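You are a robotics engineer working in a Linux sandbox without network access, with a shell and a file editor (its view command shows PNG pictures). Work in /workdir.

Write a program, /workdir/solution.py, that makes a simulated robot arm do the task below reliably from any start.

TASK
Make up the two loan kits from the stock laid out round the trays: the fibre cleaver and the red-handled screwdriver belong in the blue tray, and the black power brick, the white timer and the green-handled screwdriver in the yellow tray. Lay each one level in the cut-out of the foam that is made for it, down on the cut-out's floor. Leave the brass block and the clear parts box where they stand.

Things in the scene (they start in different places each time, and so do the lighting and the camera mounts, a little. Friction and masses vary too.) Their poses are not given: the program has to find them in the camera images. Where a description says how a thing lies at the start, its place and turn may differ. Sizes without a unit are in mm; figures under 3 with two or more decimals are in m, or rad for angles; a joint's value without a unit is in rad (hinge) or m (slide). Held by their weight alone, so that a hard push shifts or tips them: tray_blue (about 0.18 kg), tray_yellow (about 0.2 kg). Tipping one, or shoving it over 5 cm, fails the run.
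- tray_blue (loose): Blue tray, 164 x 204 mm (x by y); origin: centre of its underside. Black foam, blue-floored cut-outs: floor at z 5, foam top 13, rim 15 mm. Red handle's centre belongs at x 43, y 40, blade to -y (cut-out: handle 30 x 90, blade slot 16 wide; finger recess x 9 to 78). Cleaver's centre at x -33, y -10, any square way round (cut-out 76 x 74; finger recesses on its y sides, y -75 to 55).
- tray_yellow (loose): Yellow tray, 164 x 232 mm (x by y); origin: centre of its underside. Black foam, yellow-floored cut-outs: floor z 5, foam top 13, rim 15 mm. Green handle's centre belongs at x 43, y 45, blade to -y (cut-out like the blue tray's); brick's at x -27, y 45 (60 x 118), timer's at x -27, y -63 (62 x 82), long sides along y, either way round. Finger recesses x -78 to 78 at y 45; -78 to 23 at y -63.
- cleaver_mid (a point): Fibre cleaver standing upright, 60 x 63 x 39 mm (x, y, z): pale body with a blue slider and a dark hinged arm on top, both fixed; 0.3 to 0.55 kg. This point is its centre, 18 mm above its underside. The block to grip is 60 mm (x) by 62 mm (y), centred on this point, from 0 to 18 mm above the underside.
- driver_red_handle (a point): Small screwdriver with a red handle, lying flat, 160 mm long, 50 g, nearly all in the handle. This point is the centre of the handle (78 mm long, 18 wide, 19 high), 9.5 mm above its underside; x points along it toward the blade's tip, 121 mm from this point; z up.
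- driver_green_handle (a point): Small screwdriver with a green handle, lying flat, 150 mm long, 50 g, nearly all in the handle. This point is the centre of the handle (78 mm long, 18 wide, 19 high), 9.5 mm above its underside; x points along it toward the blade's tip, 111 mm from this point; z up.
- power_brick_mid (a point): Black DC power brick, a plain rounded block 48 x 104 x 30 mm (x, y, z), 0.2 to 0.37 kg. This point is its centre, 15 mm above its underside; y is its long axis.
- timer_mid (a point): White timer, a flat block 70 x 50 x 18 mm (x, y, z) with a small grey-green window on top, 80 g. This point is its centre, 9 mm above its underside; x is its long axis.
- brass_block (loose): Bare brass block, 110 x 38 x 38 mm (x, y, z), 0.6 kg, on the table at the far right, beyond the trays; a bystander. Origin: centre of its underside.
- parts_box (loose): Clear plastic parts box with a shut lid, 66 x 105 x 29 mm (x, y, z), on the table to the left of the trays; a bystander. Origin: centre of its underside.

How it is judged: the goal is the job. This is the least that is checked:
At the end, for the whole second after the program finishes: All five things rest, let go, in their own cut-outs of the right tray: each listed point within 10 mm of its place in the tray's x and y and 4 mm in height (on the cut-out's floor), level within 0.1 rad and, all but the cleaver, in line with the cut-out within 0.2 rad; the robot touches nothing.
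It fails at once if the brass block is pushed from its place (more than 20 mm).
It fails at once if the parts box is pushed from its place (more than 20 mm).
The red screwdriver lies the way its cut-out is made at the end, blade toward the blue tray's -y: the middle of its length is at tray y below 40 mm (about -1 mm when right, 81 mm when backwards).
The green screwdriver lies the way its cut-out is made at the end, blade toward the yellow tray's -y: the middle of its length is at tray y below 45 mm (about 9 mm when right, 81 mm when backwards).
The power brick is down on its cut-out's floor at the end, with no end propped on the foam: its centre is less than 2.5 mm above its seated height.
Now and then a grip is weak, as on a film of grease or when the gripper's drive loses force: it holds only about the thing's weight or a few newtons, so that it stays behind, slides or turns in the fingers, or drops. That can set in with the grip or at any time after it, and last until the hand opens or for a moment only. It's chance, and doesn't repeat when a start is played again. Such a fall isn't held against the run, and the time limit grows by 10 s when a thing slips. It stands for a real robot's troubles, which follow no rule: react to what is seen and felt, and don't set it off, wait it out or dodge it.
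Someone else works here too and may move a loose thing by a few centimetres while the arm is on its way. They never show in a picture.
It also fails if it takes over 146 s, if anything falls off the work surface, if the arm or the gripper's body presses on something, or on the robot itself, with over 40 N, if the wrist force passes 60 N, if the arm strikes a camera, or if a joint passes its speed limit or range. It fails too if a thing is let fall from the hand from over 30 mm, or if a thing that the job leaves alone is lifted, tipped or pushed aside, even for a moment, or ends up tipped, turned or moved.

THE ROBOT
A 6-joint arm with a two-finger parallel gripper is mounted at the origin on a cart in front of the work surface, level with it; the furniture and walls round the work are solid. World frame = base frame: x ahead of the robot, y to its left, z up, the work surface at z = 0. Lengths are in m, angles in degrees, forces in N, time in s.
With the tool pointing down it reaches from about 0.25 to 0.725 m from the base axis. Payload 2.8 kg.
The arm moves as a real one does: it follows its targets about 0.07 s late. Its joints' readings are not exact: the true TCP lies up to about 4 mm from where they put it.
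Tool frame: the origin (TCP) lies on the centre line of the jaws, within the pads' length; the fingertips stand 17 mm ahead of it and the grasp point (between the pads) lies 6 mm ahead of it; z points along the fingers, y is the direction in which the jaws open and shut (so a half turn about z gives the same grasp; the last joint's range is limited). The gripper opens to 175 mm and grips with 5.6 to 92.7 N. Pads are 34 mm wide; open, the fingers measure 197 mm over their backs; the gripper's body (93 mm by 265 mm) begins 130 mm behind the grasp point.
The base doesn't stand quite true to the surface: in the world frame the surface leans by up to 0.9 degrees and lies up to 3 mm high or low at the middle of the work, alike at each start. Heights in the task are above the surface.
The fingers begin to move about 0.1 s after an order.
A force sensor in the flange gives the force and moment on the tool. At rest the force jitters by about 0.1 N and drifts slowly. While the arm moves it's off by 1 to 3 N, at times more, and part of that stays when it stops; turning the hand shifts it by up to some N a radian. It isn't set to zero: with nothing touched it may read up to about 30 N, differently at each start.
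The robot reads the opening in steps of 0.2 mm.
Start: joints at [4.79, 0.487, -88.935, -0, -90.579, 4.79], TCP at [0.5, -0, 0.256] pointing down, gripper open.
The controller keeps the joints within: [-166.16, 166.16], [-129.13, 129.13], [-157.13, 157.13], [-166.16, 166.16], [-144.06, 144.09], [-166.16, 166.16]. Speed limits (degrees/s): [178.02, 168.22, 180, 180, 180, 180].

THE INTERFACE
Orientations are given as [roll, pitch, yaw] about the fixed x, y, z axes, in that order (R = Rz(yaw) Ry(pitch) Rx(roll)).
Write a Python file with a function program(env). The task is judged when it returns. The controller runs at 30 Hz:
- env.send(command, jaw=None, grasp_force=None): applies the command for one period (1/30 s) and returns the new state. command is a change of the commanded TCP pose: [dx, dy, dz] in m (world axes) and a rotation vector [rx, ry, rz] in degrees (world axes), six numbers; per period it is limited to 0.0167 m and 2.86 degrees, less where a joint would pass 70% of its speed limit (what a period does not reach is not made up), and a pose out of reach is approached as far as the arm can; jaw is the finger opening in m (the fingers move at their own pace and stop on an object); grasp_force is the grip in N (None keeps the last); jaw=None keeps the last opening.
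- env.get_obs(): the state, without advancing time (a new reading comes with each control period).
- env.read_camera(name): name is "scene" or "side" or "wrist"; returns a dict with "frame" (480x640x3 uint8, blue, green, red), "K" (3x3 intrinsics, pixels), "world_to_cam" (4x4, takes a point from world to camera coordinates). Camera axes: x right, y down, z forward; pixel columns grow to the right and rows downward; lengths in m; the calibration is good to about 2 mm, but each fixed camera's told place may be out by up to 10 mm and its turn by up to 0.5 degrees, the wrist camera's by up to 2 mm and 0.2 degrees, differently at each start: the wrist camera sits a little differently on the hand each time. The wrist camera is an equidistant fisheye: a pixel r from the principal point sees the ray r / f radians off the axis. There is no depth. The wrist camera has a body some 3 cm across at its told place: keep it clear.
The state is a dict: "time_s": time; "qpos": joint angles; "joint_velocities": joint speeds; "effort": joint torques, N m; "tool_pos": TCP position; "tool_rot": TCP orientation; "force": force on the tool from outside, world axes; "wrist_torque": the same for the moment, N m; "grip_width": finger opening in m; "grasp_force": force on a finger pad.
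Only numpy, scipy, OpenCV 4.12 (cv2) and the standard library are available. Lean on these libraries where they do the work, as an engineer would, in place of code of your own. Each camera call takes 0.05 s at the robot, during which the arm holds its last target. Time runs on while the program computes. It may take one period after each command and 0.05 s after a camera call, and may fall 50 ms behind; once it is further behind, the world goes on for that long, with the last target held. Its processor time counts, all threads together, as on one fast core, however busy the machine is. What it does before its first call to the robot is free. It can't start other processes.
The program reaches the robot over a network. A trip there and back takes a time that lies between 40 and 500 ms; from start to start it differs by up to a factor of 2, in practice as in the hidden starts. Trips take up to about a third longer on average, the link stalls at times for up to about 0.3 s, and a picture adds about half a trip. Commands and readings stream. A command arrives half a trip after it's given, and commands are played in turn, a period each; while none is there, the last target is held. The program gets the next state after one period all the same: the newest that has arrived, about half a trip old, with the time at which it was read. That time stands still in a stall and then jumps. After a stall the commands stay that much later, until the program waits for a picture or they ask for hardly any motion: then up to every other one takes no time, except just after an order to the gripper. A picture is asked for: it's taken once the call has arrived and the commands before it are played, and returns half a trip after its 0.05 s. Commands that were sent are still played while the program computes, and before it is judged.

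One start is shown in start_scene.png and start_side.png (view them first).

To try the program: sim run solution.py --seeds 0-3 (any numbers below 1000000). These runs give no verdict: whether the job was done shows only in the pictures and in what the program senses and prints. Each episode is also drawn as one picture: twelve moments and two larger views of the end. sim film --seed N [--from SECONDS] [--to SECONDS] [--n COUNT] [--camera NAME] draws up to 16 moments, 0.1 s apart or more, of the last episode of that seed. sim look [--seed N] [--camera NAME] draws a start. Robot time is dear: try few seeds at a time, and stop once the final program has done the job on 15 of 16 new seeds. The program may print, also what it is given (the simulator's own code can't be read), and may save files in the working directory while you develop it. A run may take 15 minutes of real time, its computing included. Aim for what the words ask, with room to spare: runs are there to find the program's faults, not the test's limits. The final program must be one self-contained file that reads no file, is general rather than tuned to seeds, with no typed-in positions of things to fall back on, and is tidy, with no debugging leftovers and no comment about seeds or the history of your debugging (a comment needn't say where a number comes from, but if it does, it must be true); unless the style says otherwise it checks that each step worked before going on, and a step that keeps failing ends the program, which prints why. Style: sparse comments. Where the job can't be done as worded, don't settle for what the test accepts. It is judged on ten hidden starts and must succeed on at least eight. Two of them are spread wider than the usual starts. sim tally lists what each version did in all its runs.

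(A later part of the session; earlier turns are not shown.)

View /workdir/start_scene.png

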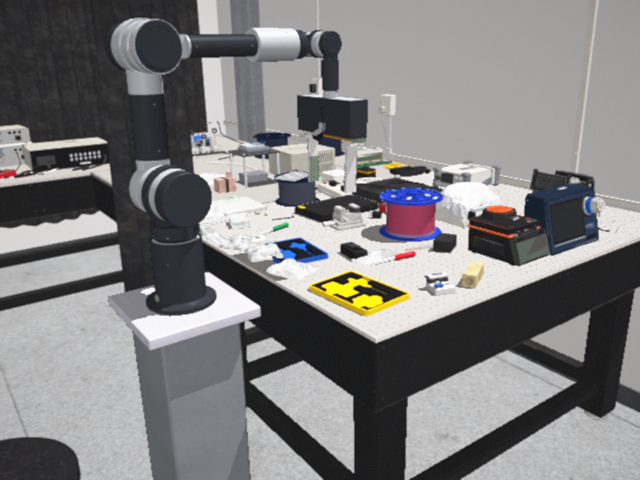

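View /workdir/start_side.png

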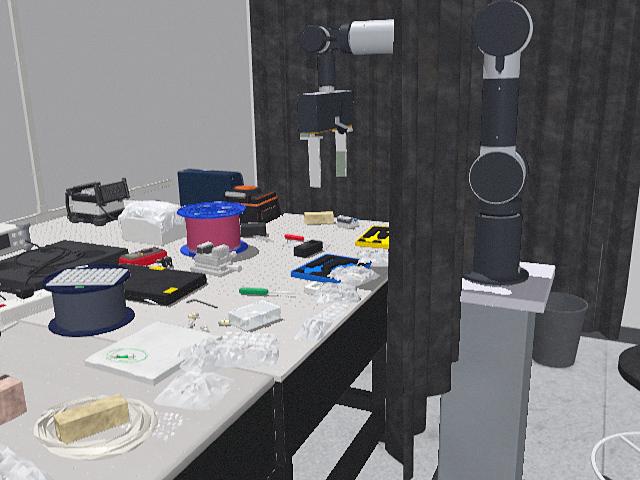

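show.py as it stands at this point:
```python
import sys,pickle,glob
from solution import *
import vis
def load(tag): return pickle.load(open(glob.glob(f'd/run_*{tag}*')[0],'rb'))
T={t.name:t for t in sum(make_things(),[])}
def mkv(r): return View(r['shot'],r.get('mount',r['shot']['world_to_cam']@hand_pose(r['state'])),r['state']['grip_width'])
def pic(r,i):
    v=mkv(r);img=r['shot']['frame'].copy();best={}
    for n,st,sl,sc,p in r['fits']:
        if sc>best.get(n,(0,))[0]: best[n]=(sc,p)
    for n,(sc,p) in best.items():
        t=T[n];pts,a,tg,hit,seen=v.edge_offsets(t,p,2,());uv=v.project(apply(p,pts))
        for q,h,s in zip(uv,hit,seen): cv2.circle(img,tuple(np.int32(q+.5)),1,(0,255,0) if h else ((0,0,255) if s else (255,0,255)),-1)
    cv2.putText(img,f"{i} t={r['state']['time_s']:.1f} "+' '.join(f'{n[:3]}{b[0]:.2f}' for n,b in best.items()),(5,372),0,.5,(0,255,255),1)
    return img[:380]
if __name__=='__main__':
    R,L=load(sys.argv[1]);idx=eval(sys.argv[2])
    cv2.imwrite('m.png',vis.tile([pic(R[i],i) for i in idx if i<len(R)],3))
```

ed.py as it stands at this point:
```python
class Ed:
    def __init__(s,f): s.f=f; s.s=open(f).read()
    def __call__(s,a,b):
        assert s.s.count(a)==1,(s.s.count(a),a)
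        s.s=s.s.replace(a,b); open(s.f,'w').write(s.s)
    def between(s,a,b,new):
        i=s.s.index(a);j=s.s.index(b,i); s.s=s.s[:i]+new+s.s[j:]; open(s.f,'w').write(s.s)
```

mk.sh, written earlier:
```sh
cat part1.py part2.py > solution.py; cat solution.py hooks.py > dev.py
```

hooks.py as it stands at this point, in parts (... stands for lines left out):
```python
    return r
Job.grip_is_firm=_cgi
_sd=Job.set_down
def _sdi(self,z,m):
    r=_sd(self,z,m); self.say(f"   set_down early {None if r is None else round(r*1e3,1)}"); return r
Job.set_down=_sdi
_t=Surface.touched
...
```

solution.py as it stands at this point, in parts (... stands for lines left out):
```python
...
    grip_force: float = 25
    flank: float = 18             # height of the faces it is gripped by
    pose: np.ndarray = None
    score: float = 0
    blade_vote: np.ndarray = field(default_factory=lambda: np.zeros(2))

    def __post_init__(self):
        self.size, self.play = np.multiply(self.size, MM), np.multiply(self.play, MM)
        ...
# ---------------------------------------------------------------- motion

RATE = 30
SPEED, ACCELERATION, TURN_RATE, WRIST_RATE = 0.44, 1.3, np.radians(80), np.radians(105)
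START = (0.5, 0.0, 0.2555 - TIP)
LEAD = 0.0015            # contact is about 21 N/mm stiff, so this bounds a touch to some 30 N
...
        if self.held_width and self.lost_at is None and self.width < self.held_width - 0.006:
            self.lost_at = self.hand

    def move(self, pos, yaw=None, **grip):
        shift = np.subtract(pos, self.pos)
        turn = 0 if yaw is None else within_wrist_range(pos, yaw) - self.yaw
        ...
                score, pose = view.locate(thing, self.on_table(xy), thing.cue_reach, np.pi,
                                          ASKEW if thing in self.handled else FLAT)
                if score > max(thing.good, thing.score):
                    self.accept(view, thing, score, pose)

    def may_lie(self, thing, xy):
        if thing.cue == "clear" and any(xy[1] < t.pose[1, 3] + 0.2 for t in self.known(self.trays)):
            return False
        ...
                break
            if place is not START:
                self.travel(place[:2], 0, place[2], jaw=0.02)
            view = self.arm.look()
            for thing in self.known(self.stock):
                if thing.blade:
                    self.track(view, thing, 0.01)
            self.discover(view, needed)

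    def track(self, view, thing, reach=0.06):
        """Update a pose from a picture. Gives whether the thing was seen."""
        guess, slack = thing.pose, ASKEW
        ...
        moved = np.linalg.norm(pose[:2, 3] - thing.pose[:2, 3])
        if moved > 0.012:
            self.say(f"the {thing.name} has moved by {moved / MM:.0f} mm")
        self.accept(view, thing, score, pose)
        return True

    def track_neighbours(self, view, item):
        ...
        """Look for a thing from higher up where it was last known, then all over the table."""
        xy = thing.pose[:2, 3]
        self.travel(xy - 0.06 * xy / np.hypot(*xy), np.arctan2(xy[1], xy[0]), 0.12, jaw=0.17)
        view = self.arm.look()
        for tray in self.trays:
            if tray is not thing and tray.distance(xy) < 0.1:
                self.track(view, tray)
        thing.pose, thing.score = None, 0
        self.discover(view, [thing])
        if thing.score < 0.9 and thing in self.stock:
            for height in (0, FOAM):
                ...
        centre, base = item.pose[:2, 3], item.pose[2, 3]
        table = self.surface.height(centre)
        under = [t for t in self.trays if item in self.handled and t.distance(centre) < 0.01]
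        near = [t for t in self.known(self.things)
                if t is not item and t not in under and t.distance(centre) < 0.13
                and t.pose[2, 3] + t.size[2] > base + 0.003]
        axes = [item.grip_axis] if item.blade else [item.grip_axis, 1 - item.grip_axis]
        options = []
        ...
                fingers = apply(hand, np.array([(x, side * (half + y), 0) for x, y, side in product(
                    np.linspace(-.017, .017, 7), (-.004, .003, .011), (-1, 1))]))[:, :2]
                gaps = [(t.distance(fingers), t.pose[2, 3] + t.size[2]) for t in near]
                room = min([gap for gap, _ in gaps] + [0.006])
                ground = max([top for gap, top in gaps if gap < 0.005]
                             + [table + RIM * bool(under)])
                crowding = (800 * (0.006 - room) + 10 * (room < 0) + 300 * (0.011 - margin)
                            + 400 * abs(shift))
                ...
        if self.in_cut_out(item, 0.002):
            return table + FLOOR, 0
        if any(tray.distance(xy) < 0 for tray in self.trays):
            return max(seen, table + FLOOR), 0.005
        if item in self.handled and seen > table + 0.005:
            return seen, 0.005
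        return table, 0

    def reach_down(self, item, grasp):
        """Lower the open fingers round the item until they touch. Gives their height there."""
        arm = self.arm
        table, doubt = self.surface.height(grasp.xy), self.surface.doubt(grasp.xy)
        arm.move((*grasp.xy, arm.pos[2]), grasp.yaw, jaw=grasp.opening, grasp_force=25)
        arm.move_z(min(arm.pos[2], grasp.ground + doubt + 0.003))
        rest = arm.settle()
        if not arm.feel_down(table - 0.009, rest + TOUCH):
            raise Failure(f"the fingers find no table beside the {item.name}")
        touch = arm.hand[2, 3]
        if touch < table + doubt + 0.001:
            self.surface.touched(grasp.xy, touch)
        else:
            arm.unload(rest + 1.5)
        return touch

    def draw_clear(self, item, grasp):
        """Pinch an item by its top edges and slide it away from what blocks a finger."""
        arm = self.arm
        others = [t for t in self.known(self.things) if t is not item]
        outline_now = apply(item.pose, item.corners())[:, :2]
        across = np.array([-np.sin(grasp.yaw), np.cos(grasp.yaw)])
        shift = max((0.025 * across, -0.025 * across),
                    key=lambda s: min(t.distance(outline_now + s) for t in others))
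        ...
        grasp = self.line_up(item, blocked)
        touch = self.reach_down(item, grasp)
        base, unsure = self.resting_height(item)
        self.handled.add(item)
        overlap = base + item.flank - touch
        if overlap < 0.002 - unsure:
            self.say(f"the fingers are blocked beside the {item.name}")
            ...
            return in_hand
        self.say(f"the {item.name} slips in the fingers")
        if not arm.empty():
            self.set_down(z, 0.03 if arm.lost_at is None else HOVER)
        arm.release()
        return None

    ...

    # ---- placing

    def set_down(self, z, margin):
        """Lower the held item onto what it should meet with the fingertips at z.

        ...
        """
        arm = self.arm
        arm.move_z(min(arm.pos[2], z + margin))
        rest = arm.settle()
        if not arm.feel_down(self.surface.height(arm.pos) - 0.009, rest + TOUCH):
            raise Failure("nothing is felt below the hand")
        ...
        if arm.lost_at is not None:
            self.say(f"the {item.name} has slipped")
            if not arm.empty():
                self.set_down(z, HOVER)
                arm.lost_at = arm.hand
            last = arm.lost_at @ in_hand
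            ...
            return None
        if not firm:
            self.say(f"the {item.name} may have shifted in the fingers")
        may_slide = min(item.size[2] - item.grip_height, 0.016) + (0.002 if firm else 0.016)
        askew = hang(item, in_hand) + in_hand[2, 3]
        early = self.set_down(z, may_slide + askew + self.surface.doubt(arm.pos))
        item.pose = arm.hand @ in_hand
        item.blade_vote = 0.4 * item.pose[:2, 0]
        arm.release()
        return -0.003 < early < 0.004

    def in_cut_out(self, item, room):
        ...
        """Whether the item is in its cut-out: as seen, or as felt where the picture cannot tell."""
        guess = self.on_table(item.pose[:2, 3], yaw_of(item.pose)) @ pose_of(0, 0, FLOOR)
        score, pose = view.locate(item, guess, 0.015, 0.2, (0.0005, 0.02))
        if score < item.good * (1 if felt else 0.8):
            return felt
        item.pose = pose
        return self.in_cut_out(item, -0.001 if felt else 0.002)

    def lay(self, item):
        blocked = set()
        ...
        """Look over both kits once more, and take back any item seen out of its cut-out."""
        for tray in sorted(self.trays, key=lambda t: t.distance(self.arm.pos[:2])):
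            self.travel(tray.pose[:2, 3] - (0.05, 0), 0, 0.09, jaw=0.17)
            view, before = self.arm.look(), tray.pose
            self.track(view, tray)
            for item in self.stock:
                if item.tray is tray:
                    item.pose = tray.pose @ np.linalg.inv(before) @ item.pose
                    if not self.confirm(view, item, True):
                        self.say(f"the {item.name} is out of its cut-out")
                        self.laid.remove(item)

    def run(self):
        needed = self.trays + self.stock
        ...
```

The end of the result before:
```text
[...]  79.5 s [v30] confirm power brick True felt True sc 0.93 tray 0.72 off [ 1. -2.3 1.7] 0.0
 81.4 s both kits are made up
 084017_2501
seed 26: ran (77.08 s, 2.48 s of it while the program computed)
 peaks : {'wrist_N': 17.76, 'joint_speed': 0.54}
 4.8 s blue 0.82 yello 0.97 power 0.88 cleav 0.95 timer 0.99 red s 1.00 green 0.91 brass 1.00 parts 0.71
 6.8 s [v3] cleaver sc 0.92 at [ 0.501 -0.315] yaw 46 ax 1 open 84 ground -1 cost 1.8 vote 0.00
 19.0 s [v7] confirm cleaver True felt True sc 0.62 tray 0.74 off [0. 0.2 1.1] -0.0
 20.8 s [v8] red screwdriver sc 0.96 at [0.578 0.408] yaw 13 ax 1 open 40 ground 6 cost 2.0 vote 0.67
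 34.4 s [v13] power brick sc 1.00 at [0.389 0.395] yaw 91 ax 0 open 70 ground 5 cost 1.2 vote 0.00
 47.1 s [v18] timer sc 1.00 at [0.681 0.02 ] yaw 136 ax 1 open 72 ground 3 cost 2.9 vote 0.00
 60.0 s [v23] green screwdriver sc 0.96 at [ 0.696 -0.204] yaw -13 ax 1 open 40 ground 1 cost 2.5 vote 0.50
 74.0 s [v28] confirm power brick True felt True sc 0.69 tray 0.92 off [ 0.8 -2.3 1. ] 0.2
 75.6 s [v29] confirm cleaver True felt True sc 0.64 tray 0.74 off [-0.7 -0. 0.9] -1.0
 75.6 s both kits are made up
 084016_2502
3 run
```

```bash
cd /workdir; cat > pk.py <<'E'
from show import *
def dump(L,a,b,k=2): print(' '.join(f"{s['time_s']:.2f}:c{p[2]*1e3:.1f},z{hand_pose(s)[2,3]*1e3:.1f},f{s['force'][0]:.0f}/{s['force'][1]:.0f}/{s['force'][2]:.0f},w{s['grip_width']*1e3:.1f},g{s['grasp_force']:.0f}" for p,y,s in L[::k] if a<s['time_s']<b),'\n')
if __name__=='__main__':
    R,L=load(sys.argv[1]);F=np.array([s['force'] for p,y,s in L]);i=np.argmax(np.linalg.norm(F-F[0],axis=1));t=L[i][2]['time_s'];dump(L,t-1,t+.7)
E
python pk.py 083913; python - <<'E'
from pk import *
R,L=load('084023');dump(L,60.4,61.1);dump(L,64.8,65.5)
R,L=load('083913');dump(L,67,76,6);cv2.imwrite('m.png',vis.tile([pic(R[i],i) for i in (13,14,16,17,28,29,31,32,43,44,47,49)],3))
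E
```

View /workdir/m.png

```text
101.59:c69.4,z69.2,f7/22/-6,w91.9,g0 101.66:c69.4,z68.8,f8/22/-6,w91.9,g0 101.72:c69.4,z69.1,f8/22/-6,w91.9,g0 101.79:c69.4,z69.4,f8/22/-7,w91.9,g0 101.86:c69.4,z69.6,f7/22/-7,w91.9,g0 102.06:c69.4,z69.9,f7/22/-6,w91.9,g0 102.12:c69.4,z69.8,f7/21/-7,w91.9,g0 102.19:c69.2,z69.8,f7/22/-6,w85.1,g0 102.26:c66.2,z69.6,f8/22/-5,w75.5,g0 102.33:c58.0,z68.7,f7/21/-5,w72.9,g0 102.39:c46.2,z65.4,f9/22/-2,w72.2,g0 102.46:c34.4,z56.3,f8/23/-4,w72.0,g0 102.52:c26.2,z45.2,f8/22/-6,w72.0,g0 102.58:c23.2,z35.1,f9/20/88,w72.0,g47 102.66:c23.0,z32.3,f23/15/35,w72.2,g21 102.72:c23.0,z28.4,f9/23/1,w72.0,g3 102.79:c23.0,z24.7,f6/23/-6,w72.0,g0 102.86:c23.0,z23.1,f7/23/-6,w72.0,g0 102.92:c23.0,z22.9,f8/22/-6,w72.0,g0 102.99:c23.0,z22.9,f8/22/-6,w72.0,g0 103.06:c22.2,z22.8,f7/22/-6,w72.0,g0 103.12:c21.4,z22.6,f7/22/-6,w72.0,g0 103.19:c20.9,z22.2,f7/22/-7,w72.0,g0 103.26:c20.4,z21.5,f7/22/-7,w72.0,g0 

60.47:c12.1,z11.4,f-15/3/-6,w72.0,g0 60.53:c12.1,z11.6,f-15/3/-6,w70.3,g0 60.59:c12.1,z11.8,f-15/3/-6,w60.0,g0 60.67:c12.1,z11.9,f-14/3/-7,w49.9,g25 60.73:c12.1,z11.9,f-15/3/-7,w49.9,g25 60.80:c12.1,z11.9,f-15/3/-6,w49.9,g25 60.87:c12.1,z12.0,f-15/3/-6,w49.9,g10 61.04:c12.1,z12.1,f-15/3/-6,w49.9,g9 

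64.81:c12.1,z10.8,f-15/3/-6,w72.0,g0 64.88:c12.1,z11.3,f-15/3/-6,w72.0,g0 64.94:c12.1,z11.6,f-15/3/-6,w72.0,g0 65.01:c12.1,z11.8,f-15/3/-6,w65.0,g0 65.08:c12.1,z11.9,f-15/3/-6,w50.5,g0 65.13:c12.1,z11.9,f-15/3/-7,w49.9,g25 65.21:c12.1,z11.9,f-15/3/-7,w49.9,g25 65.28:c12.1,z11.9,f-15/3/-7,w49.9,g25 65.46:c12.1,z12.1,f-16/3/-6,w49.9,g16 

67.18:c58.1,z58.2,f7/21/-6,w60.0,g0 67.38:c47.4,z57.4,f7/22/-5,w40.9,g0 67.58:c13.5,z33.1,f9/22/-5,w39.9,g0 67.78:c7.3,z6.5,f8/22/-8,w39.9,g0 67.98:c6.1,z6.2,f7/23/-6,w39.9,g0 68.18:c4.1,z5.6,f8/22/-5,w39.9,g0 68.38:c3.4,z4.8,f8/22/-6,w39.9,g0 68.58:c2.6,z3.9,f8/22/-6,w39.9,g0 68.78:c1.0,z2.1,f7/22/-5,w39.9,g1 68.98:c2.8,z2.0,f4/23/12,w39.9,g9 69.18:c17.5,z2.0,f3/23/12,w39.9,g9 69.38:c24.4,z14.0,f7/22/-6,w39.9,g0 69.58:c24.4,z24.9,f7/23/-6,w39.9,g0 69.78:c24.4,z24.9,f8/22/-6,w18.3,g25 69.92:c24.4,z24.9,f7/22/-6,w18.3,g25 70.39:c31.6,z24.9,f9/23/-7,w18.3,g25 70.59:c57.4,z42.6,f7/21/-7,w18.3,g25 70.60:c58.6,z44.1,f6/21/-7,w18.3,g25 71.17:c58.6,z59.7,f8/22/-6,w18.3,g25 71.37:c58.3,z57.3,f8/24/-8,w18.3,g25 71.57:c57.8,z56.3,f7/21/-7,w18.3,g25 71.77:c57.4,z56.7,f6/20/-5,w18.3,g25 71.97:c57.4,z56.6,f9/23/-6,w18.3,g25 72.28:c57.4,z57.1,f8/22/-6,w18.3,g25 72.48:c50.4,z57.3,f8/22/-6,w18.3,g25 72.68:c25.4,z39.4,f9/22/-7,w18.3,g25 72.88:c24.3,z22.8,f8/22/-6,w18.3,g25 73.08:c22.7,z22.8,f8/23/-6,w18.3,g25 73.28:c21.0,z22.8,f8/22/-7,w18.3,g25 73.48:c20.4,z21.9,f8/22/-6,w18.3,g25 73.68:c19.0,z20.2,f8/21/-6,w18.3,g25 73.88:c20.2,z19.0,f8/22/-4,w18.4,g6 74.08:c18.6,z19.0,f8/22/-4,w18.4,g6 74.28:c17.0,z18.5,f8/22/-3,w18.3,g6 74.48:c15.6,z16.8,f8/23/-3,w18.3,g6 74.68:c14.1,z15.5,f6/23/6,w18.3,g6 74.88:c13.2,z14.5,f5/23/5,w18.3,g6 75.08:c12.3,z13.6,f6/22/6,w18.3,g6 75.28:c15.1,z13.1,f6/21/5,w18.3,g6 75.48:c16.9,z13.2,f9/21/-5,w18.3,g7 75.68:c14.0,z13.8,f8/22/-6,w18.3,g6 75.88:c14.0,z13.8,f8/22/-6,w18.3,g25
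```

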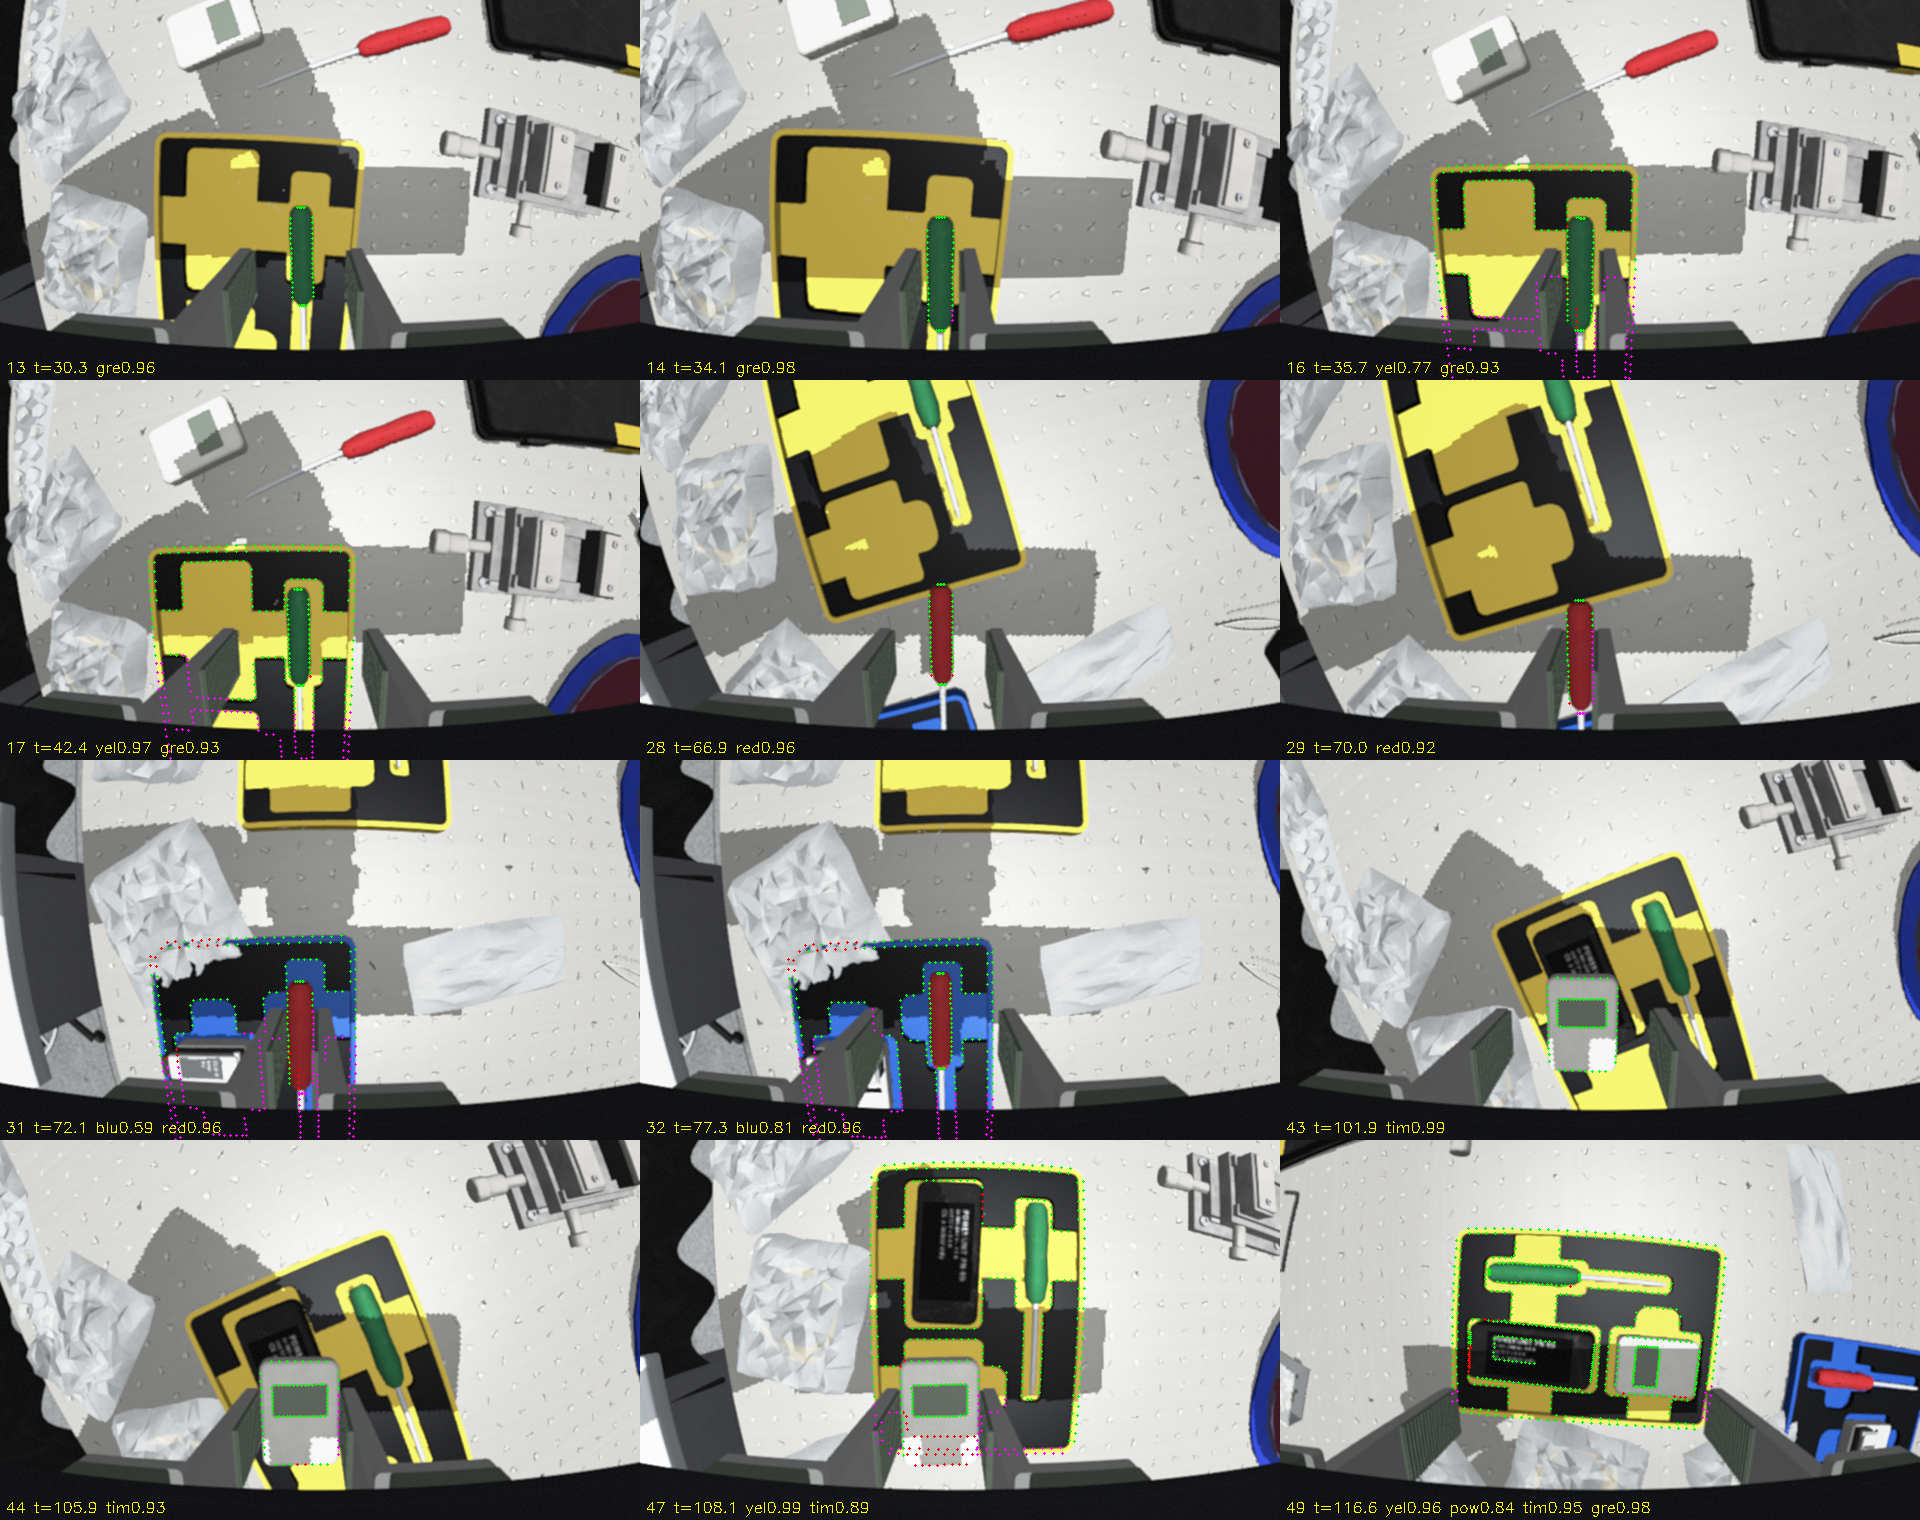

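```bash
cd /workdir; python - <<'E'
from ed import Ed
r=Ed('part1.py')
r("    score: float = 0\n","    score: float = 0\n    unsure: float = 0             # how far its height may be off where it lies askew\n")
r=Ed('part2.py')
r("SPEED, ACCELERATION, TURN_RATE, WRIST_RATE = 0.44, 1.3, np.radians(80), np.radians(105)","SPEED, LADEN_SPEED, ACCELERATION = 0.44, 0.32, 1.3\nTURN_RATE, WRIST_RATE = np.radians(80), np.radians(105)")
r.between("    def move(self","    def wait(",'''    def move(self, pos, yaw=None, stop=lambda: False, **grip):
        shift = np.subtract(pos, self.pos)
        turn = 0 if yaw is None else within_wrist_range(pos, yaw) - self.yaw
        wrist = wrist_angle(pos, turn) - wrist_angle(self.pos, 0)
        length = np.linalg.norm(shift)
        speed = LADEN_SPEED if self.held_width else SPEED
        duration = max(1.875 * max(length / speed, abs(turn) / TURN_RATE, abs(wrist) / WRIST_RATE),
                       np.sqrt(5.8 * length / ACCELERATION), np.sqrt(1.5 * abs(turn)), 0.15)
        u = np.linspace(0, 1, int(np.ceil(duration * RATE)) + 1)
        for share in np.diff(u ** 3 * (10 - 15 * u + 6 * u * u)):
            if stop():
                break
            self.step(shift * share, turn * share, **grip)
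            grip = {}

    def move_z(self, z, **options):
        self.move((*self.pos[:2], z), **options)

''')
r('''        self.accept(view, thing, score, pose)
        return True
''','''        for item in self.laid:
            if item.tray is thing:
                item.pose = pose @ np.linalg.inv(thing.pose) @ item.pose
        self.accept(view, thing, score, pose)
        return True
''')
r('''        near = [t for t in self.known(self.things)
                if t is not item and t not in under and t.distance(centre) < 0.13
                and t.pose[2, 3] + t.size[2] > base + 0.003]
''','''        near = [t for t in self.known(self.things)
                if t is not item and t not in under and t.distance(centre) < 0.13]
''')
r("room = min([gap for gap, _ in gaps] + [0.006])","room = min([gap for gap, top in gaps if top > base + 0.003] + [0.006])")
r('''                ground = max([top for gap, top in gaps if gap < 0.005]
                             + [table + RIM * bool(under)])''','''                ground = max([top + 0.003 for gap, top in gaps if gap < 0.005]
                             + [table + RIM * bool(under), base - 0.005 if under else table])''')
r.between("    def reach_down","    def draw_clear",'''    def reach_down(self, item, grasp):
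        """Lower the open fingers round the item until they touch or pass below it.

        Gives their height there.
        """
        arm = self.arm
        table, doubt = self.surface.height(grasp.xy), self.surface.doubt(grasp.xy)
        base, unsure = self.resting_height(item)
        arm.move((*grasp.xy, arm.pos[2]), grasp.yaw, jaw=grasp.opening, grasp_force=25)
        arm.move_z(min(arm.pos[2], max(grasp.ground + doubt + 0.003, base)))
        rest = arm.settle()
        touched = arm.feel_down(base - (0.004 if unsure else 0.009), rest + TOUCH)
        if not touched and not unsure:
            raise Failure(f"the fingers find nothing under the {item.name}")
        z = arm.hand[2, 3]
        if touched and z < table + doubt + 0.001:
            self.surface.touched(grasp.xy, z)
        elif touched:
            arm.unload(rest + 1.5)
        return z

''')
r("                             + [table + RIM * bool(under), base - 0.005 if under else table])","                             + [table + RIM * bool(under)])")
r("return max(seen, table + FLOOR), 0.005","return max(seen, table + FLOOR), 0.007")
r("return seen, 0.005","return seen, 0.007")
r("        self.handled.add(item)\n","        item.unsure = unsure\n        self.handled.add(item)\n")
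r("            self.set_down(z, 0.03 if arm.lost_at is None else HOVER)\n","            self.set_down(item, in_hand, z, firm=False)\n")
r.between("    def set_down","        rest = arm.settle()\n        if not arm.feel_down(self.surface",'''    def set_down(self, item, in_hand, z, firm):
        """Lower the held item onto what it should meet with the fingertips at z.

        Gives how far above z the first touch came. After an early touch the grip is eased, so
        that an item that hangs low or askew is pushed level before it is let go.
        """
        arm = self.arm
        may_slide = item.size[2] - item.grip_height + (0.002 if firm else 0.014)
        may_hang = hang(item, in_hand) + in_hand[2, 3] + 1.5 * item.unsure
        creep_from = z + may_slide + may_hang + self.surface.doubt(arm.pos)
        arm.move_z(min(arm.pos[2], creep_from), stop=lambda: arm.lost_at is not None)
''')
r("self.set_down(z, HOVER)","self.set_down(item, in_hand, z, firm=False)")
r.between("        may_slide = min(item.size[2] - item.grip_height, 0.016)","        item.pose = arm.hand @ in_hand","        early = self.set_down(item, in_hand, z, firm)\n")
r("        return -0.003 < early < 0.004","        return arm.lost_at is None and -0.003 < early < 0.004")
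r('''        if score < item.good * (1 if felt else 0.8):
            return felt
''','''        if score < item.good * (1 if felt else 0.8):
            score, pose = view.locate(item, guess, 0.06, 0.5, ASKEW)
            if score < 0.85:
                return felt
''')
r('''            view, before = self.arm.look(), tray.pose
            self.track(view, tray)
            for item in self.stock:
                if item.tray is tray:
                    item.pose = tray.pose @ np.linalg.inv(before) @ item.pose
                    if not self.confirm(view, item, True):
                        self.say(f"the {item.name} is out of its cut-out")
                        self.laid.remove(item)
''','''            view = self.arm.look()
            self.track(view, tray)
            for item in self.stock:
                if item.tray is tray and not self.confirm(view, item, True):
                    self.say(f"the {item.name} is out of its cut-out")
                    self.laid.remove(item)
''')
r=Ed('hooks.py')
r("def _sdi(self,z,m):\n    r=_sd(self,z,m)","def _sdi(self,*a,**k):\n    r=_sd(self,*a,**k)")
E
sh mk.sh; sed -n '/^# -* motion/,$p' solution.py
```

```text
# ---------------------------------------------------------------- motion

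RATE = 30
SPEED, LADEN_SPEED, ACCELERATION = 0.44, 0.32, 1.3
TURN_RATE, WRIST_RATE = np.radians(80), np.radians(105)
START = (0.5, 0.0, 0.2555 - TIP)
LEAD = 0.0015            # contact is about 21 N/mm stiff, so this bounds a touch to some 30 N
TOUCH, LIGHTEST_GRIP = 3.5, 5.6


class Failure(Exception):
    pass


def wrist_angle(xy, yaw):
    """The last joint's angle when the hand points down at xy with this yaw."""
    return np.arctan2(xy[1], xy[0]) + np.arcsin(0.042 / np.hypot(*xy[:2])) - yaw


def within_wrist_range(xy, yaw):
    return wrist_angle(xy, 0) - wrap(wrist_angle(xy, yaw))


class Arm:
    """Moves the point between the fingertips, the hand pointing down."""

    def __init__(self, env):
        self.env = env
        self.state = env.get_obs()
        self.mount = None
        self.pos, self.yaw = np.array(START), 0.0        # as commanded
        self.held_width = self.lost_at = None
        self.best_grip = 0.0

    @property
    def hand(self):
        return hand_pose(self.state)

    @property
    def width(self):
        return self.state["grip_width"]

    def step(self, shift=(0, 0, 0), turn=0.0, **grip):
        self.state = self.env.send([*shift, 0, 0, np.degrees(turn)], **grip)
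        self.pos = self.pos + shift
        self.yaw += turn
        self.best_grip = max(self.best_grip, self.state["grasp_force"])
        if self.held_width and self.lost_at is None and self.width < self.held_width - 0.006:
            self.lost_at = self.hand

    def move(self, pos, yaw=None, stop=lambda: False, **grip):
        shift = np.subtract(pos, self.pos)
        turn = 0 if yaw is None else within_wrist_range(pos, yaw) - self.yaw
        wrist = wrist_angle(pos, turn) - wrist_angle(self.pos, 0)
        length = np.linalg.norm(shift)
        speed = LADEN_SPEED if self.held_width else SPEED
        duration = max(1.875 * max(length / speed, abs(turn) / TURN_RATE, abs(wrist) / WRIST_RATE),
                       np.sqrt(5.8 * length / ACCELERATION), np.sqrt(1.5 * abs(turn)), 0.15)
        u = np.linspace(0, 1, int(np.ceil(duration * RATE)) + 1)
        for share in np.diff(u ** 3 * (10 - 15 * u + 6 * u * u)):
            if stop():
                break
            self.step(shift * share, turn * share, **grip)
            grip = {}

    def move_z(self, z, **options):
        self.move((*self.pos[:2], z), **options)

    def wait(self, still, timeout):
        """Hold until still(the last four distinct readings)."""
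        recent = [self.state]
        for _ in range(int(timeout * RATE)):
            self.step()
            if self.state["time_s"] > recent[-1]["time_s"]:
                recent = recent[-3:] + [self.state]
                if len(recent) == 4 and still(recent):
                    break
        return recent

    def arrived(self):
        return (np.linalg.norm(self.hand[:3, 3] - self.pos) < 0.003
                and abs(wrap(yaw_of(self.hand) - self.yaw)) < 0.008)

    def settle(self):
        """Wait for the arm to come to rest. Gives the upward force read there."""
        recent = self.wait(lambda recent: self.arrived() and np.ptp(
            [s["tool_pos"] for s in recent], axis=0).max() < 0.0007, 1.5)
        if not self.arrived():       # the controller has cut a command short
            self.pos = self.hand[:3, 3]
            self.yaw += wrap(yaw_of(self.hand) - self.yaw)
        return np.median([s["force"][2] for s in recent])

    def look(self):
        self.settle()
        shot = self.env.read_camera("wrist")
        self.state = self.env.get_obs()
        if self.mount is None:
            self.mount = shot["world_to_cam"] @ self.hand
        return View(shot, self.mount, self.width)

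    def feel_down(self, lowest, limit):
        """Creep down until the upward force passes limit or lowest is reached. True on a touch.

        The command runs only LEAD ahead of the last reading, however late that is, and a little
        more while friction holds the arm still.
        """
        lead = LEAD
        for _ in range(10 * RATE):
            z, time = self.hand[2, 3], self.state["time_s"]
            if self.state["force"][2] > limit:
                self.step((0, 0, z + 0.0008 - self.pos[2]))
                return True
            if z < lowest + 0.0005:
                break
            self.step((0, 0, np.clip(max(z - lead, lowest) - self.pos[2], -0.0004, 0)))
            if self.state["time_s"] > time:
                lead = max(lead + (0.00003 if z - self.hand[2, 3] < 0.0001 else -0.00003), LEAD)
        return False

    def unload(self, limit):
        """Back off from a touch, which joint friction would otherwise keep pressed."""
        z = self.hand[2, 3]
        for _ in range(12):
            if self.state["force"][2] < limit:
                break
            self.step((0, 0, 0.0003))
        self.move_z(z + 0.0008)
        self.settle()

    def grip(self, jaw, force):
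        before, self.best_grip = self.width, 0.0
        self.step(jaw=jaw, grasp_force=force)
        self.wait(lambda recent: np.ptp([s["grip_width"] for s in recent]) < 0.0005
                  and abs(self.width - before) > 0.001, 1.2)

    def release(self):
        self.held_width = None
        self.grip(self.width + 0.009, 25)

    def empty(self):
        """Whether the fingers, still told to shut, end up on nothing."""
        self.wait(lambda recent: np.ptp([s["grip_width"] for s in recent]) < 0.0003, 1.5)
        return self.width < 0.002


class Surface:
    """The table's height in the arm's readings: a plane, refined by each touch."""

    def __init__(self):
        self.plane = np.array([0.0021, 0.003, 0.0083])      # the base's lean, measured by touch
        self.cov = np.diag([0.002, 0.004, 0.004]) ** 2

    @staticmethod
    def terms(xy):
        return np.array([1, xy[0] - 0.5, xy[1]])

    def height(self, xy):
        return self.terms(xy) @ self.plane

    def doubt(self, xy):
        return 2.5 * np.sqrt(self.terms(xy) @ self.cov @ self.terms(xy) + 0.0005 ** 2)

    def touched(self, xy, z):
        gain = self.cov @ self.terms(xy) / (self.doubt(xy) / 2.5) ** 2
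        self.plane = self.plane + gain * (z - self.height(xy))
        self.cov = self.cov - np.outer(gain, self.terms(xy) @ self.cov)


# ---------------------------------------------------------------- the job

HOVER = 0.056            # clears the tallest thing, the cleaver in its tray
SURVEY = [START, (0.42, 0.18, 0.2), (0.43, -0.2, 0.2)]
WIDER_SURVEY = [(0.33, 0.03, 0.14), (0.34, 0.33, 0.14), (0.54, 0.33, 0.14), (0.58, 0.03, 0.14),
                (0.56, -0.25, 0.14), (0.34, -0.3, 0.14)]
FLAT, ASKEW, UNMOVED = (0.002, 0.01), (0.008, 0.15), (0.0005, 0.004)
ATTEMPTS = 8
LAST_INSPECTION = 132    # s; every item has already been checked once as it was laid


@dataclass
class Grasp:
    cost: float
    xy: np.ndarray
    yaw: float
    axis: int
    opening: float
    ground: float        # the highest thing the fingertips may meet


class Job:
    def __init__(self, env):
        self.trays, self.stock, self.bystanders = make_things()
        self.things = self.trays + self.stock + self.bystanders
        self.arm = Arm(env)
        self.surface = Surface()
        self.laid = set()
        self.handled = set()

    def say(self, text):
        print(f"{self.arm.state['time_s']:6.1f} s  {text}")

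    def on_table(self, xy, yaw=0.0):
        return pose_of(*xy, self.surface.height(xy), yaw)

    def known(self, things):
        return [t for t in things if t.pose is not None]

    def travel(self, xy, yaw, height=HOVER, **grip):
        """Go to a height over xy, first rising clear of all that lies on the table."""
        clear = self.surface.height(self.arm.pos) + HOVER
        if self.arm.pos[2] < clear - 0.005:
            self.arm.move_z(clear)
        self.arm.move((*xy, self.surface.height(xy) + height), yaw, **grip)

    # ---- finding things

    def blockers(self, thing):
        return [(t.pose, t.boxes()) for t in self.known(self.stock)] if thing in self.trays else []

    def accept(self, view, thing, score, pose):
        if thing.blade and thing not in self.laid:
            thing.blade_vote = thing.blade_vote + view.blade_evidence(pose) * pose[:2, 0]
            if thing.blade_vote @ pose[:2, 0] < 0:
                pose = pose @ pose_of(0, 0, 0, np.pi)
        thing.pose, thing.score = pose, score

    def discover(self, view, things):
        """Look for things anywhere in the picture, keeping each one's best sighting."""
        patches = view.patches(0.015)
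        for thing in things:
            tried = []
            for xy, area in patches[thing.cue]:
                if thing.score > 0.9:
                    break
                if (not thing.cue_area[0] < area < thing.cue_area[1] or not self.may_lie(thing, xy)
                        or any(np.linalg.norm(xy - other) < 0.008 for other in tried)):
                    continue
                tried.append(xy)
                score, pose = view.locate(thing, self.on_table(xy), thing.cue_reach, np.pi,
                                          ASKEW if thing in self.handled else FLAT)
                if score > max(thing.good, thing.score):
                    self.accept(view, thing, score, pose)

    def may_lie(self, thing, xy):
        if thing.cue == "clear" and any(xy[1] < t.pose[1, 3] + 0.2 for t in self.known(self.trays)):
            return False
        if thing in self.bystanders:
            return all(t.distance(xy) > 0.005 for t in self.known(self.trays + self.stock))
        if thing in self.stock and thing not in self.handled:
            return np.hypot(*xy) < 0.82 and all(t.distance(xy) > 0 for t in self.known(self.trays))
        return np.hypot(*xy) < 0.82

    def survey(self, places, needed, stop_early):
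        for place in places:
            if stop_early and all(t.pose is not None for t in needed):
                break
            if place is not START:
                self.travel(place[:2], 0, place[2], jaw=0.02)
            view = self.arm.look()
            for thing in self.known(self.stock):
                if thing.blade:
                    self.track(view, thing, 0.01)
            self.discover(view, needed)

    def track(self, view, thing, reach=0.06):
        """Update a pose from a picture. Gives whether the thing was seen."""
        guess, slack = thing.pose, ASKEW
        if thing not in self.handled:
            guess, slack = self.on_table(guess[:2, 3], yaw_of(guess)), FLAT
        score, pose = view.locate(thing, guess, reach, 0.5, slack, self.blockers(thing))
        if score < thing.good:
            return False
        moved = np.linalg.norm(pose[:2, 3] - thing.pose[:2, 3])
        if moved > 0.012:
            self.say(f"the {thing.name} has moved by {moved / MM:.0f} mm")
        for item in self.laid:
            if item.tray is thing:
                item.pose = pose @ np.linalg.inv(thing.pose) @ item.pose
        self.accept(view, thing, score, pose)
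        return True

    def track_neighbours(self, view, item):
        for thing in self.known(self.things):
            if (thing is not item and thing not in self.laid and thing.distance(item.pose[:2, 3]) < 0.12
                    and view.shows(apply(thing.pose, thing.corners()[1:8:2])).sum() >= 3
                    and view.fit(thing, thing.pose, FLAT, self.blockers(thing))[0] < thing.good):
                self.track(view, thing, 0.05)

    def find_again(self, thing):
        """Look for a thing from higher up where it was last known, then all over the table."""
        xy = thing.pose[:2, 3]
        self.travel(xy - 0.06 * xy / np.hypot(*xy), np.arctan2(xy[1], xy[0]), 0.12, jaw=0.17)
        view = self.arm.look()
        for tray in self.trays:
            if tray is not thing and tray.distance(xy) < 0.1:
                self.track(view, tray)
        thing.pose, thing.score = None, 0
        self.discover(view, [thing])
        if thing.score < 0.9 and thing in self.stock:
            for height in (0, FOAM):
                guess = self.on_table(xy) @ pose_of(0, 0, height)
                score, pose = view.locate(thing, guess, 0.09, np.pi, ASKEW)
                if score > max(thing.good, thing.score):
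                    self.accept(view, thing, score, pose)
        self.survey(sorted(WIDER_SURVEY, key=lambda p: np.linalg.norm(p[:2] - xy)), [thing], True)
        if thing.pose is None:
            raise Failure(f"cannot find the {thing.name}")

    # ---- planning

    def slot(self, item):
        x, y, yaw = item.slot
        return item.tray.pose @ pose_of(x * MM, y * MM, FLOOR, yaw)

    def plan_place(self, item, in_hand, from_yaw):
        """The hand's cheapest (cost, xy, yaw) that puts the held item over its cut-out."""
        slot, options = self.slot(item), []
        for turn in np.arange(0, 2 * np.pi - 0.01, item.period):
            yaw = yaw_of(slot) + turn - yaw_of(in_hand)
            xy = slot[:2, 3] - pose_of(0, 0, 0, yaw)[:2, :2] @ in_hand[:2, 3]
            yaw = within_wrist_range(xy, yaw)
            cost = (abs(yaw - from_yaw) + wrist_cost(xy, yaw)
                    + 3 * abs(wrap(yaw - yaw_of(item.tray.pose) - item.recess, np.pi)))
            options.append((cost, xy, yaw))
        return min(options, key=lambda o: o[0])

    def plan_grasp(self, item, blocked=()):
        centre, base = item.pose[:2, 3], item.pose[2, 3]
        table = self.surface.height(centre)
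        under = [t for t in self.trays if item in self.handled and t.distance(centre) < 0.01]
        near = [t for t in self.known(self.things)
                if t is not item and t not in under and t.distance(centre) < 0.13]
        axes = [item.grip_axis] if item.blade else [item.grip_axis, 1 - item.grip_axis]
        options = []
        for axis, flip in product(axes, (0, np.pi)):
            turn = flip + (np.pi / 2 if axis == 0 else 0)
            yaw = within_wrist_range(centre, yaw_of(item.pose) + turn)
            cost = (abs(yaw - self.arm.yaw) + wrist_cost(centre, yaw) + 4 * (axis != item.grip_axis)
                    + 30 * (axis in blocked) + self.plan_place(item, pose_of(0, 0, 0, -turn), yaw)[0])
            for margin, shift in product((0.011, 0.008, 0.005), (0, -0.008, 0.008)):
                hand = pose_of(*centre, 0, yaw) @ pose_of(shift, 0, 0)
                half = item.size[axis] / 2 + margin
                fingers = apply(hand, np.array([(x, side * (half + y), 0) for x, y, side in product(
                    np.linspace(-.017, .017, 7), (-.004, .003, .011), (-1, 1))]))[:, :2]
                gaps = [(t.distance(fingers), t.pose[2, 3] + t.size[2]) for t in near]
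                room = min([gap for gap, top in gaps if top > base + 0.003] + [0.006])
                ground = max([top + 0.003 for gap, top in gaps if gap < 0.005]
                             + [table + RIM * bool(under)])
                crowding = (800 * (0.006 - room) + 10 * (room < 0) + 300 * (0.011 - margin)
                            + 400 * abs(shift))
                options.append(Grasp(cost + crowding, hand[:2, 3], yaw, axis, 2 * half, ground))
        return min(options, key=lambda g: g.cost)

    # ---- picking

    def line_up(self, item, blocked):
        """Hover over the item until a fresh picture shows it between the fingers."""
        if item.blade and np.hypot(*item.blade_vote) < 0.1:
            self.find_again(item)
        grasp = self.plan_grasp(item, blocked)
        for _ in range(5):
            top = item.pose[2, 3] + item.size[2] - self.surface.height(grasp.xy)
            self.travel(grasp.xy, grasp.yaw, max(HOVER, top + 0.012), jaw=grasp.opening + 0.02)
            view = self.arm.look()
            seen = self.track(view, item)
            if seen:
                self.track_neighbours(view, item)
            else:
                self.find_again(item)
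            grasp = self.plan_grasp(item, blocked)
            if (seen and np.linalg.norm(grasp.xy - self.arm.pos[:2]) < 0.006
                    and abs(grasp.yaw - self.arm.yaw) < 0.08):
                return grasp
        raise Failure(f"cannot line up on the {item.name}")

    def resting_height(self, item):
        """The height of the item's underside, and how far it may be off."""
        xy, seen = item.pose[:2, 3], item.pose[2, 3]
        table = self.surface.height(xy)
        if self.in_cut_out(item, 0.002):
            return table + FLOOR, 0
        if any(tray.distance(xy) < 0 for tray in self.trays):
            return max(seen, table + FLOOR), 0.007
        if item in self.handled and seen > table + 0.005:
            return seen, 0.007
        return table, 0

    def reach_down(self, item, grasp):
        """Lower the open fingers round the item until they touch or pass below it.

        Gives their height there.
        """
        arm = self.arm
        table, doubt = self.surface.height(grasp.xy), self.surface.doubt(grasp.xy)
        base, unsure = self.resting_height(item)
        arm.move((*grasp.xy, arm.pos[2]), grasp.yaw, jaw=grasp.opening, grasp_force=25)
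        arm.move_z(min(arm.pos[2], max(grasp.ground + doubt + 0.003, base)))
        rest = arm.settle()
        touched = arm.feel_down(base - (0.004 if unsure else 0.009), rest + TOUCH)
        if not touched and not unsure:
            raise Failure(f"the fingers find nothing under the {item.name}")
        z = arm.hand[2, 3]
        if touched and z < table + doubt + 0.001:
            self.surface.touched(grasp.xy, z)
        elif touched:
            arm.unload(rest + 1.5)
        return z

    def draw_clear(self, item, grasp):
        """Pinch an item by its top edges and slide it away from what blocks a finger."""
        arm = self.arm
        others = [t for t in self.known(self.things) if t is not item]
        outline_now = apply(item.pose, item.corners())[:, :2]
        across = np.array([-np.sin(grasp.yaw), np.cos(grasp.yaw)])
        shift = max((0.025 * across, -0.025 * across),
                    key=lambda s: min(t.distance(outline_now + s) for t in others))
        arm.grip(0, 10)
        for _ in range(2):
            arm.move((*arm.pos[:2] + shift / 2, arm.pos[2]))
        arm.settle()
        arm.release()
        item.pose = pose_of(*shift, 0) @ item.pose

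    def seen_in_hand(self, view, item, in_hand, slack):
        """The item's pose in the hand, starting from in_hand squared up as the jaws square it."""
        pitch = np.arctan2(in_hand[0, 2], in_hand[2, 2])
        squared = nudged(pose_of(*in_hand[:3, 3]), (0, 0, 0, 0, pitch, 0)) @ pose_of(
            0, 0, 0, yaw_of(in_hand) - wrap(yaw_of(in_hand), np.pi / 2))
        item.score, pose = view.locate(item, view.hand @ squared, 0.005, 0, slack)
        seen = np.linalg.inv(view.hand) @ pose
        square = abs(wrap(yaw_of(seen), np.pi / 2)) < 0.025
        return seen if item.score > 0.5 and square else squared

    def pick(self, item, blocked):
        """Grip and lift. Gives the item's pose in the hand, or None if the hand is empty again."""
        arm = self.arm
        grasp = self.line_up(item, blocked)
        touch = self.reach_down(item, grasp)
        base, unsure = self.resting_height(item)
        item.unsure = unsure
        self.handled.add(item)
        overlap = base + item.flank - touch
        if overlap < 0.002 - unsure:
            self.say(f"the fingers are blocked beside the {item.name}")
            blocked.add(grasp.axis)
            return None
        if overlap < 0.007 and not unsure:
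            self.say(f"no room for a finger: drawing the {item.name} clear")
            self.draw_clear(item, grasp)
            return None
        arm.move_z(max(base + item.grip_height - unsure, arm.pos[2]))
        arm.wait(lambda recent: abs(arm.hand[2, 3] - arm.pos[2]) < 0.0015, 0.6)
        arm.grip(0, item.grip_force)
        if not -0.006 < arm.width - item.size[grasp.axis] < 0.009:
            self.say(f"the grip on the {item.name} is wrong, {arm.width / MM:.0f} mm wide")
            arm.grip(grasp.opening, 25)
            return None
        arm.held_width, arm.lost_at = arm.width, None
        view = arm.look()
        if not self.grip_is_strong(item):
            self.say(f"the grip on the {item.name} is weak")
            arm.release()
            return None

        if not unsure:
            item.pose = pose_of(*item.pose[:2, 3], base, yaw_of(item.pose))
        in_hand = self.seen_in_hand(view, item, np.linalg.inv(view.hand) @ item.pose, UNMOVED)
        item.blade_vote = 0.4 * item.pose[:2, 0]
        z = arm.pos[2]
        arm.move_z(self.surface.height(grasp.xy) + HOVER + hang(item, in_hand))
        view = arm.look()
        if unsure:               # a thing that lay askew settles in the jaws as it is lifted
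            in_hand = self.seen_in_hand(view, item, in_hand, (0.002, 0.05))
        if self.grip_is_firm(view, item, in_hand):
            return in_hand
        self.say(f"the {item.name} slips in the fingers")
        if not arm.empty():
            self.set_down(item, in_hand, z, firm=False)
        arm.release()
        return None

    def grip_is_strong(self, item):
        usual = np.clip(self.arm.best_grip, 0.6 * item.grip_force, item.grip_force)
        return self.arm.lost_at is None and self.arm.state["grasp_force"] > 0.88 * usual

    def grip_is_firm(self, view, item, in_hand):
        expected = view.hand @ in_hand
        score, pose = view.fit(item, expected, UNMOVED)
        unmoved = score > 0.6 * item.score and apart(item, pose, expected) < 0.002
        return self.grip_is_strong(item) and (unmoved or item.score < 0.5)

    # ---- placing

    def set_down(self, item, in_hand, z, firm):
        """Lower the held item onto what it should meet with the fingertips at z.

        Gives how far above z the first touch came. After an early touch the grip is eased, so
        that an item that hangs low or askew is pushed level before it is let go.
        """
        arm = self.arm
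        may_slide = item.size[2] - item.grip_height + (0.002 if firm else 0.014)
        may_hang = hang(item, in_hand) + in_hand[2, 3] + 1.5 * item.unsure
        creep_from = z + may_slide + may_hang + self.surface.doubt(arm.pos)
        arm.move_z(min(arm.pos[2], creep_from), stop=lambda: arm.lost_at is not None)
        rest = arm.settle()
        if not arm.feel_down(self.surface.height(arm.pos) - 0.009, rest + TOUCH):
            raise Failure("nothing is felt below the hand")
        early = arm.hand[2, 3] - z
        if early > 0.004:
            arm.step(grasp_force=LIGHTEST_GRIP)
            arm.wait(lambda recent: arm.state["grasp_force"] < 8, 0.6)
            arm.feel_down(z, rest + 12)
        if abs(early) > 0.0015:      # the fingertips themselves may be down, and would drag
            arm.unload(rest + TOUCH)
        return early

    def carry(self, item, in_hand):
        """Hold the item over its cut-out, by a fresh picture. Gives whether the grip is still firm."""
        arm = self.arm
        back = 0
        _, xy, yaw = self.plan_place(item, in_hand, arm.yaw)
        for _ in range(5):
            self.travel(xy - back * np.array([np.cos(yaw), np.sin(yaw)]), yaw,
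                        HOVER + hang(item, in_hand) + back)
            view = arm.look()
            if arm.lost_at is not None:
                return False
            item.pose = view.hand @ in_hand
            seen = self.track(view, item.tray)
            back = 0 if seen else 0.06
            _, xy, yaw = self.plan_place(item, in_hand, arm.yaw)
            if seen and np.linalg.norm(xy - arm.pos[:2]) < 0.006 and abs(yaw - arm.yaw) < 0.05:
                arm.move((*xy, arm.pos[2]), yaw)
                return self.grip_is_firm(view, item, in_hand)
        raise Failure(f"cannot line up on the {item.tray.name}")

    def place(self, item, in_hand):
        """Gives whether the item was felt to reach the cut-out's floor, or None if it was lost."""
        arm = self.arm
        firm = self.carry(item, in_hand)
        z = self.surface.height(arm.pos) + FLOOR - in_hand[2, 3]
        if arm.lost_at is not None:
            self.say(f"the {item.name} has slipped")
            if not arm.empty():
                self.set_down(item, in_hand, z, firm=False)
                arm.lost_at = arm.hand
            last = arm.lost_at @ in_hand
            item.pose = self.on_table(last[:2, 3], yaw_of(last))
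            item.blade_vote = 0.4 * last[:2, 0]
            arm.release()
            self.find_again(item)
            return None
        if not firm:
            self.say(f"the {item.name} may have shifted in the fingers")
        early = self.set_down(item, in_hand, z, firm)
        item.pose = arm.hand @ in_hand
        item.blade_vote = 0.4 * item.pose[:2, 0]
        arm.release()
        return arm.lost_at is None and -0.003 < early < 0.004

    def in_cut_out(self, item, room):
        """Whether the item's outline lies at least this far inside its cut-out's."""
        offset = np.linalg.inv(self.slot(item)) @ item.pose
        turn = wrap(yaw_of(offset), item.period)
        sweep = np.abs(offset[:2, 3]) + abs(np.sin(turn)) * item.size[1::-1] / 2
        blade = abs(offset[1, 3] + item.blade * np.sin(turn)) if item.blade else 0
        return np.all(sweep < item.play - room) and abs(turn) < 0.17 and blade < 0.007

    def confirm(self, view, item, felt):
        """Whether the item is in its cut-out: as seen, or as felt where the picture cannot tell."""
        guess = self.on_table(item.pose[:2, 3], yaw_of(item.pose)) @ pose_of(0, 0, FLOOR)
        score, pose = view.locate(item, guess, 0.015, 0.2, (0.0005, 0.02))
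        if score < item.good * (1 if felt else 0.8):
            score, pose = view.locate(item, guess, 0.06, 0.5, ASKEW)
            if score < 0.85:
                return felt
        item.pose = pose
        return self.in_cut_out(item, -0.001 if felt else 0.002)

    def lay(self, item):
        blocked = set()
        for _ in range(ATTEMPTS):
            in_hand = self.pick(item, blocked)
            if in_hand is None:
                continue
            felt = self.place(item, in_hand)
            if felt is None:
                continue
            self.laid.add(item)
            self.arm.move_z(self.surface.height(self.arm.pos) + HOVER)
            self.arm.grip(self.arm.width + 0.05, 25)
            view = self.arm.look()
            self.track(view, item.tray, 0.02)
            if self.confirm(view, item, felt):
                self.say(f"the {item.name} is in the {item.tray.name}")
                return
            self.laid.remove(item)
            self.say(f"the {item.name} is not in its cut-out yet")
        raise Failure(f"the {item.name} is not laid after {ATTEMPTS} attempts")

    def inspect(self):
        """Look over both kits once more, and take back any item seen out of its cut-out."""
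        for tray in sorted(self.trays, key=lambda t: t.distance(self.arm.pos[:2])):
            self.travel(tray.pose[:2, 3] - (0.05, 0), 0, 0.09, jaw=0.17)
            view = self.arm.look()
            self.track(view, tray)
            for item in self.stock:
                if item.tray is tray and not self.confirm(view, item, True):
                    self.say(f"the {item.name} is out of its cut-out")
                    self.laid.remove(item)

    def run(self):
        needed = self.trays + self.stock
        self.survey(SURVEY, self.things, False)
        self.survey(WIDER_SURVEY, needed, True)
        missing = [t.name for t in needed if t.pose is None]
        if missing:
            raise Failure("cannot find the " + ", the ".join(missing))
        for _ in range(3):
            while waiting := [t for t in self.stock if t not in self.laid]:
                self.lay(min(waiting, key=lambda t: self.plan_grasp(t).cost
                             + 4 * t.distance(self.arm.pos[:2])))
            if self.arm.state["time_s"] < LAST_INSPECTION:
                self.inspect()
            if len(self.laid) == len(self.stock):
                return
        raise Failure("the kits keep failing their inspection")


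def hang(item, in_hand):
    """How far the held item's lowest corner lies below the fingertips."""
    return max(-apply(in_hand, item.corners())[:, 2].min(), 0)


def wrist_cost(xy, yaw):
    angle = abs(wrist_angle(xy, yaw))
    return 0.5 * angle + 100 * (angle > np.radians(156))


def program(env):
    job = Job(env)
    try:
        job.run()
        job.say("both kits are made up")
    except Failure as failure:
        job.say(f"stopped: {failure}")
        job.arm.move_z(max(job.arm.pos[2], 0.08))
```

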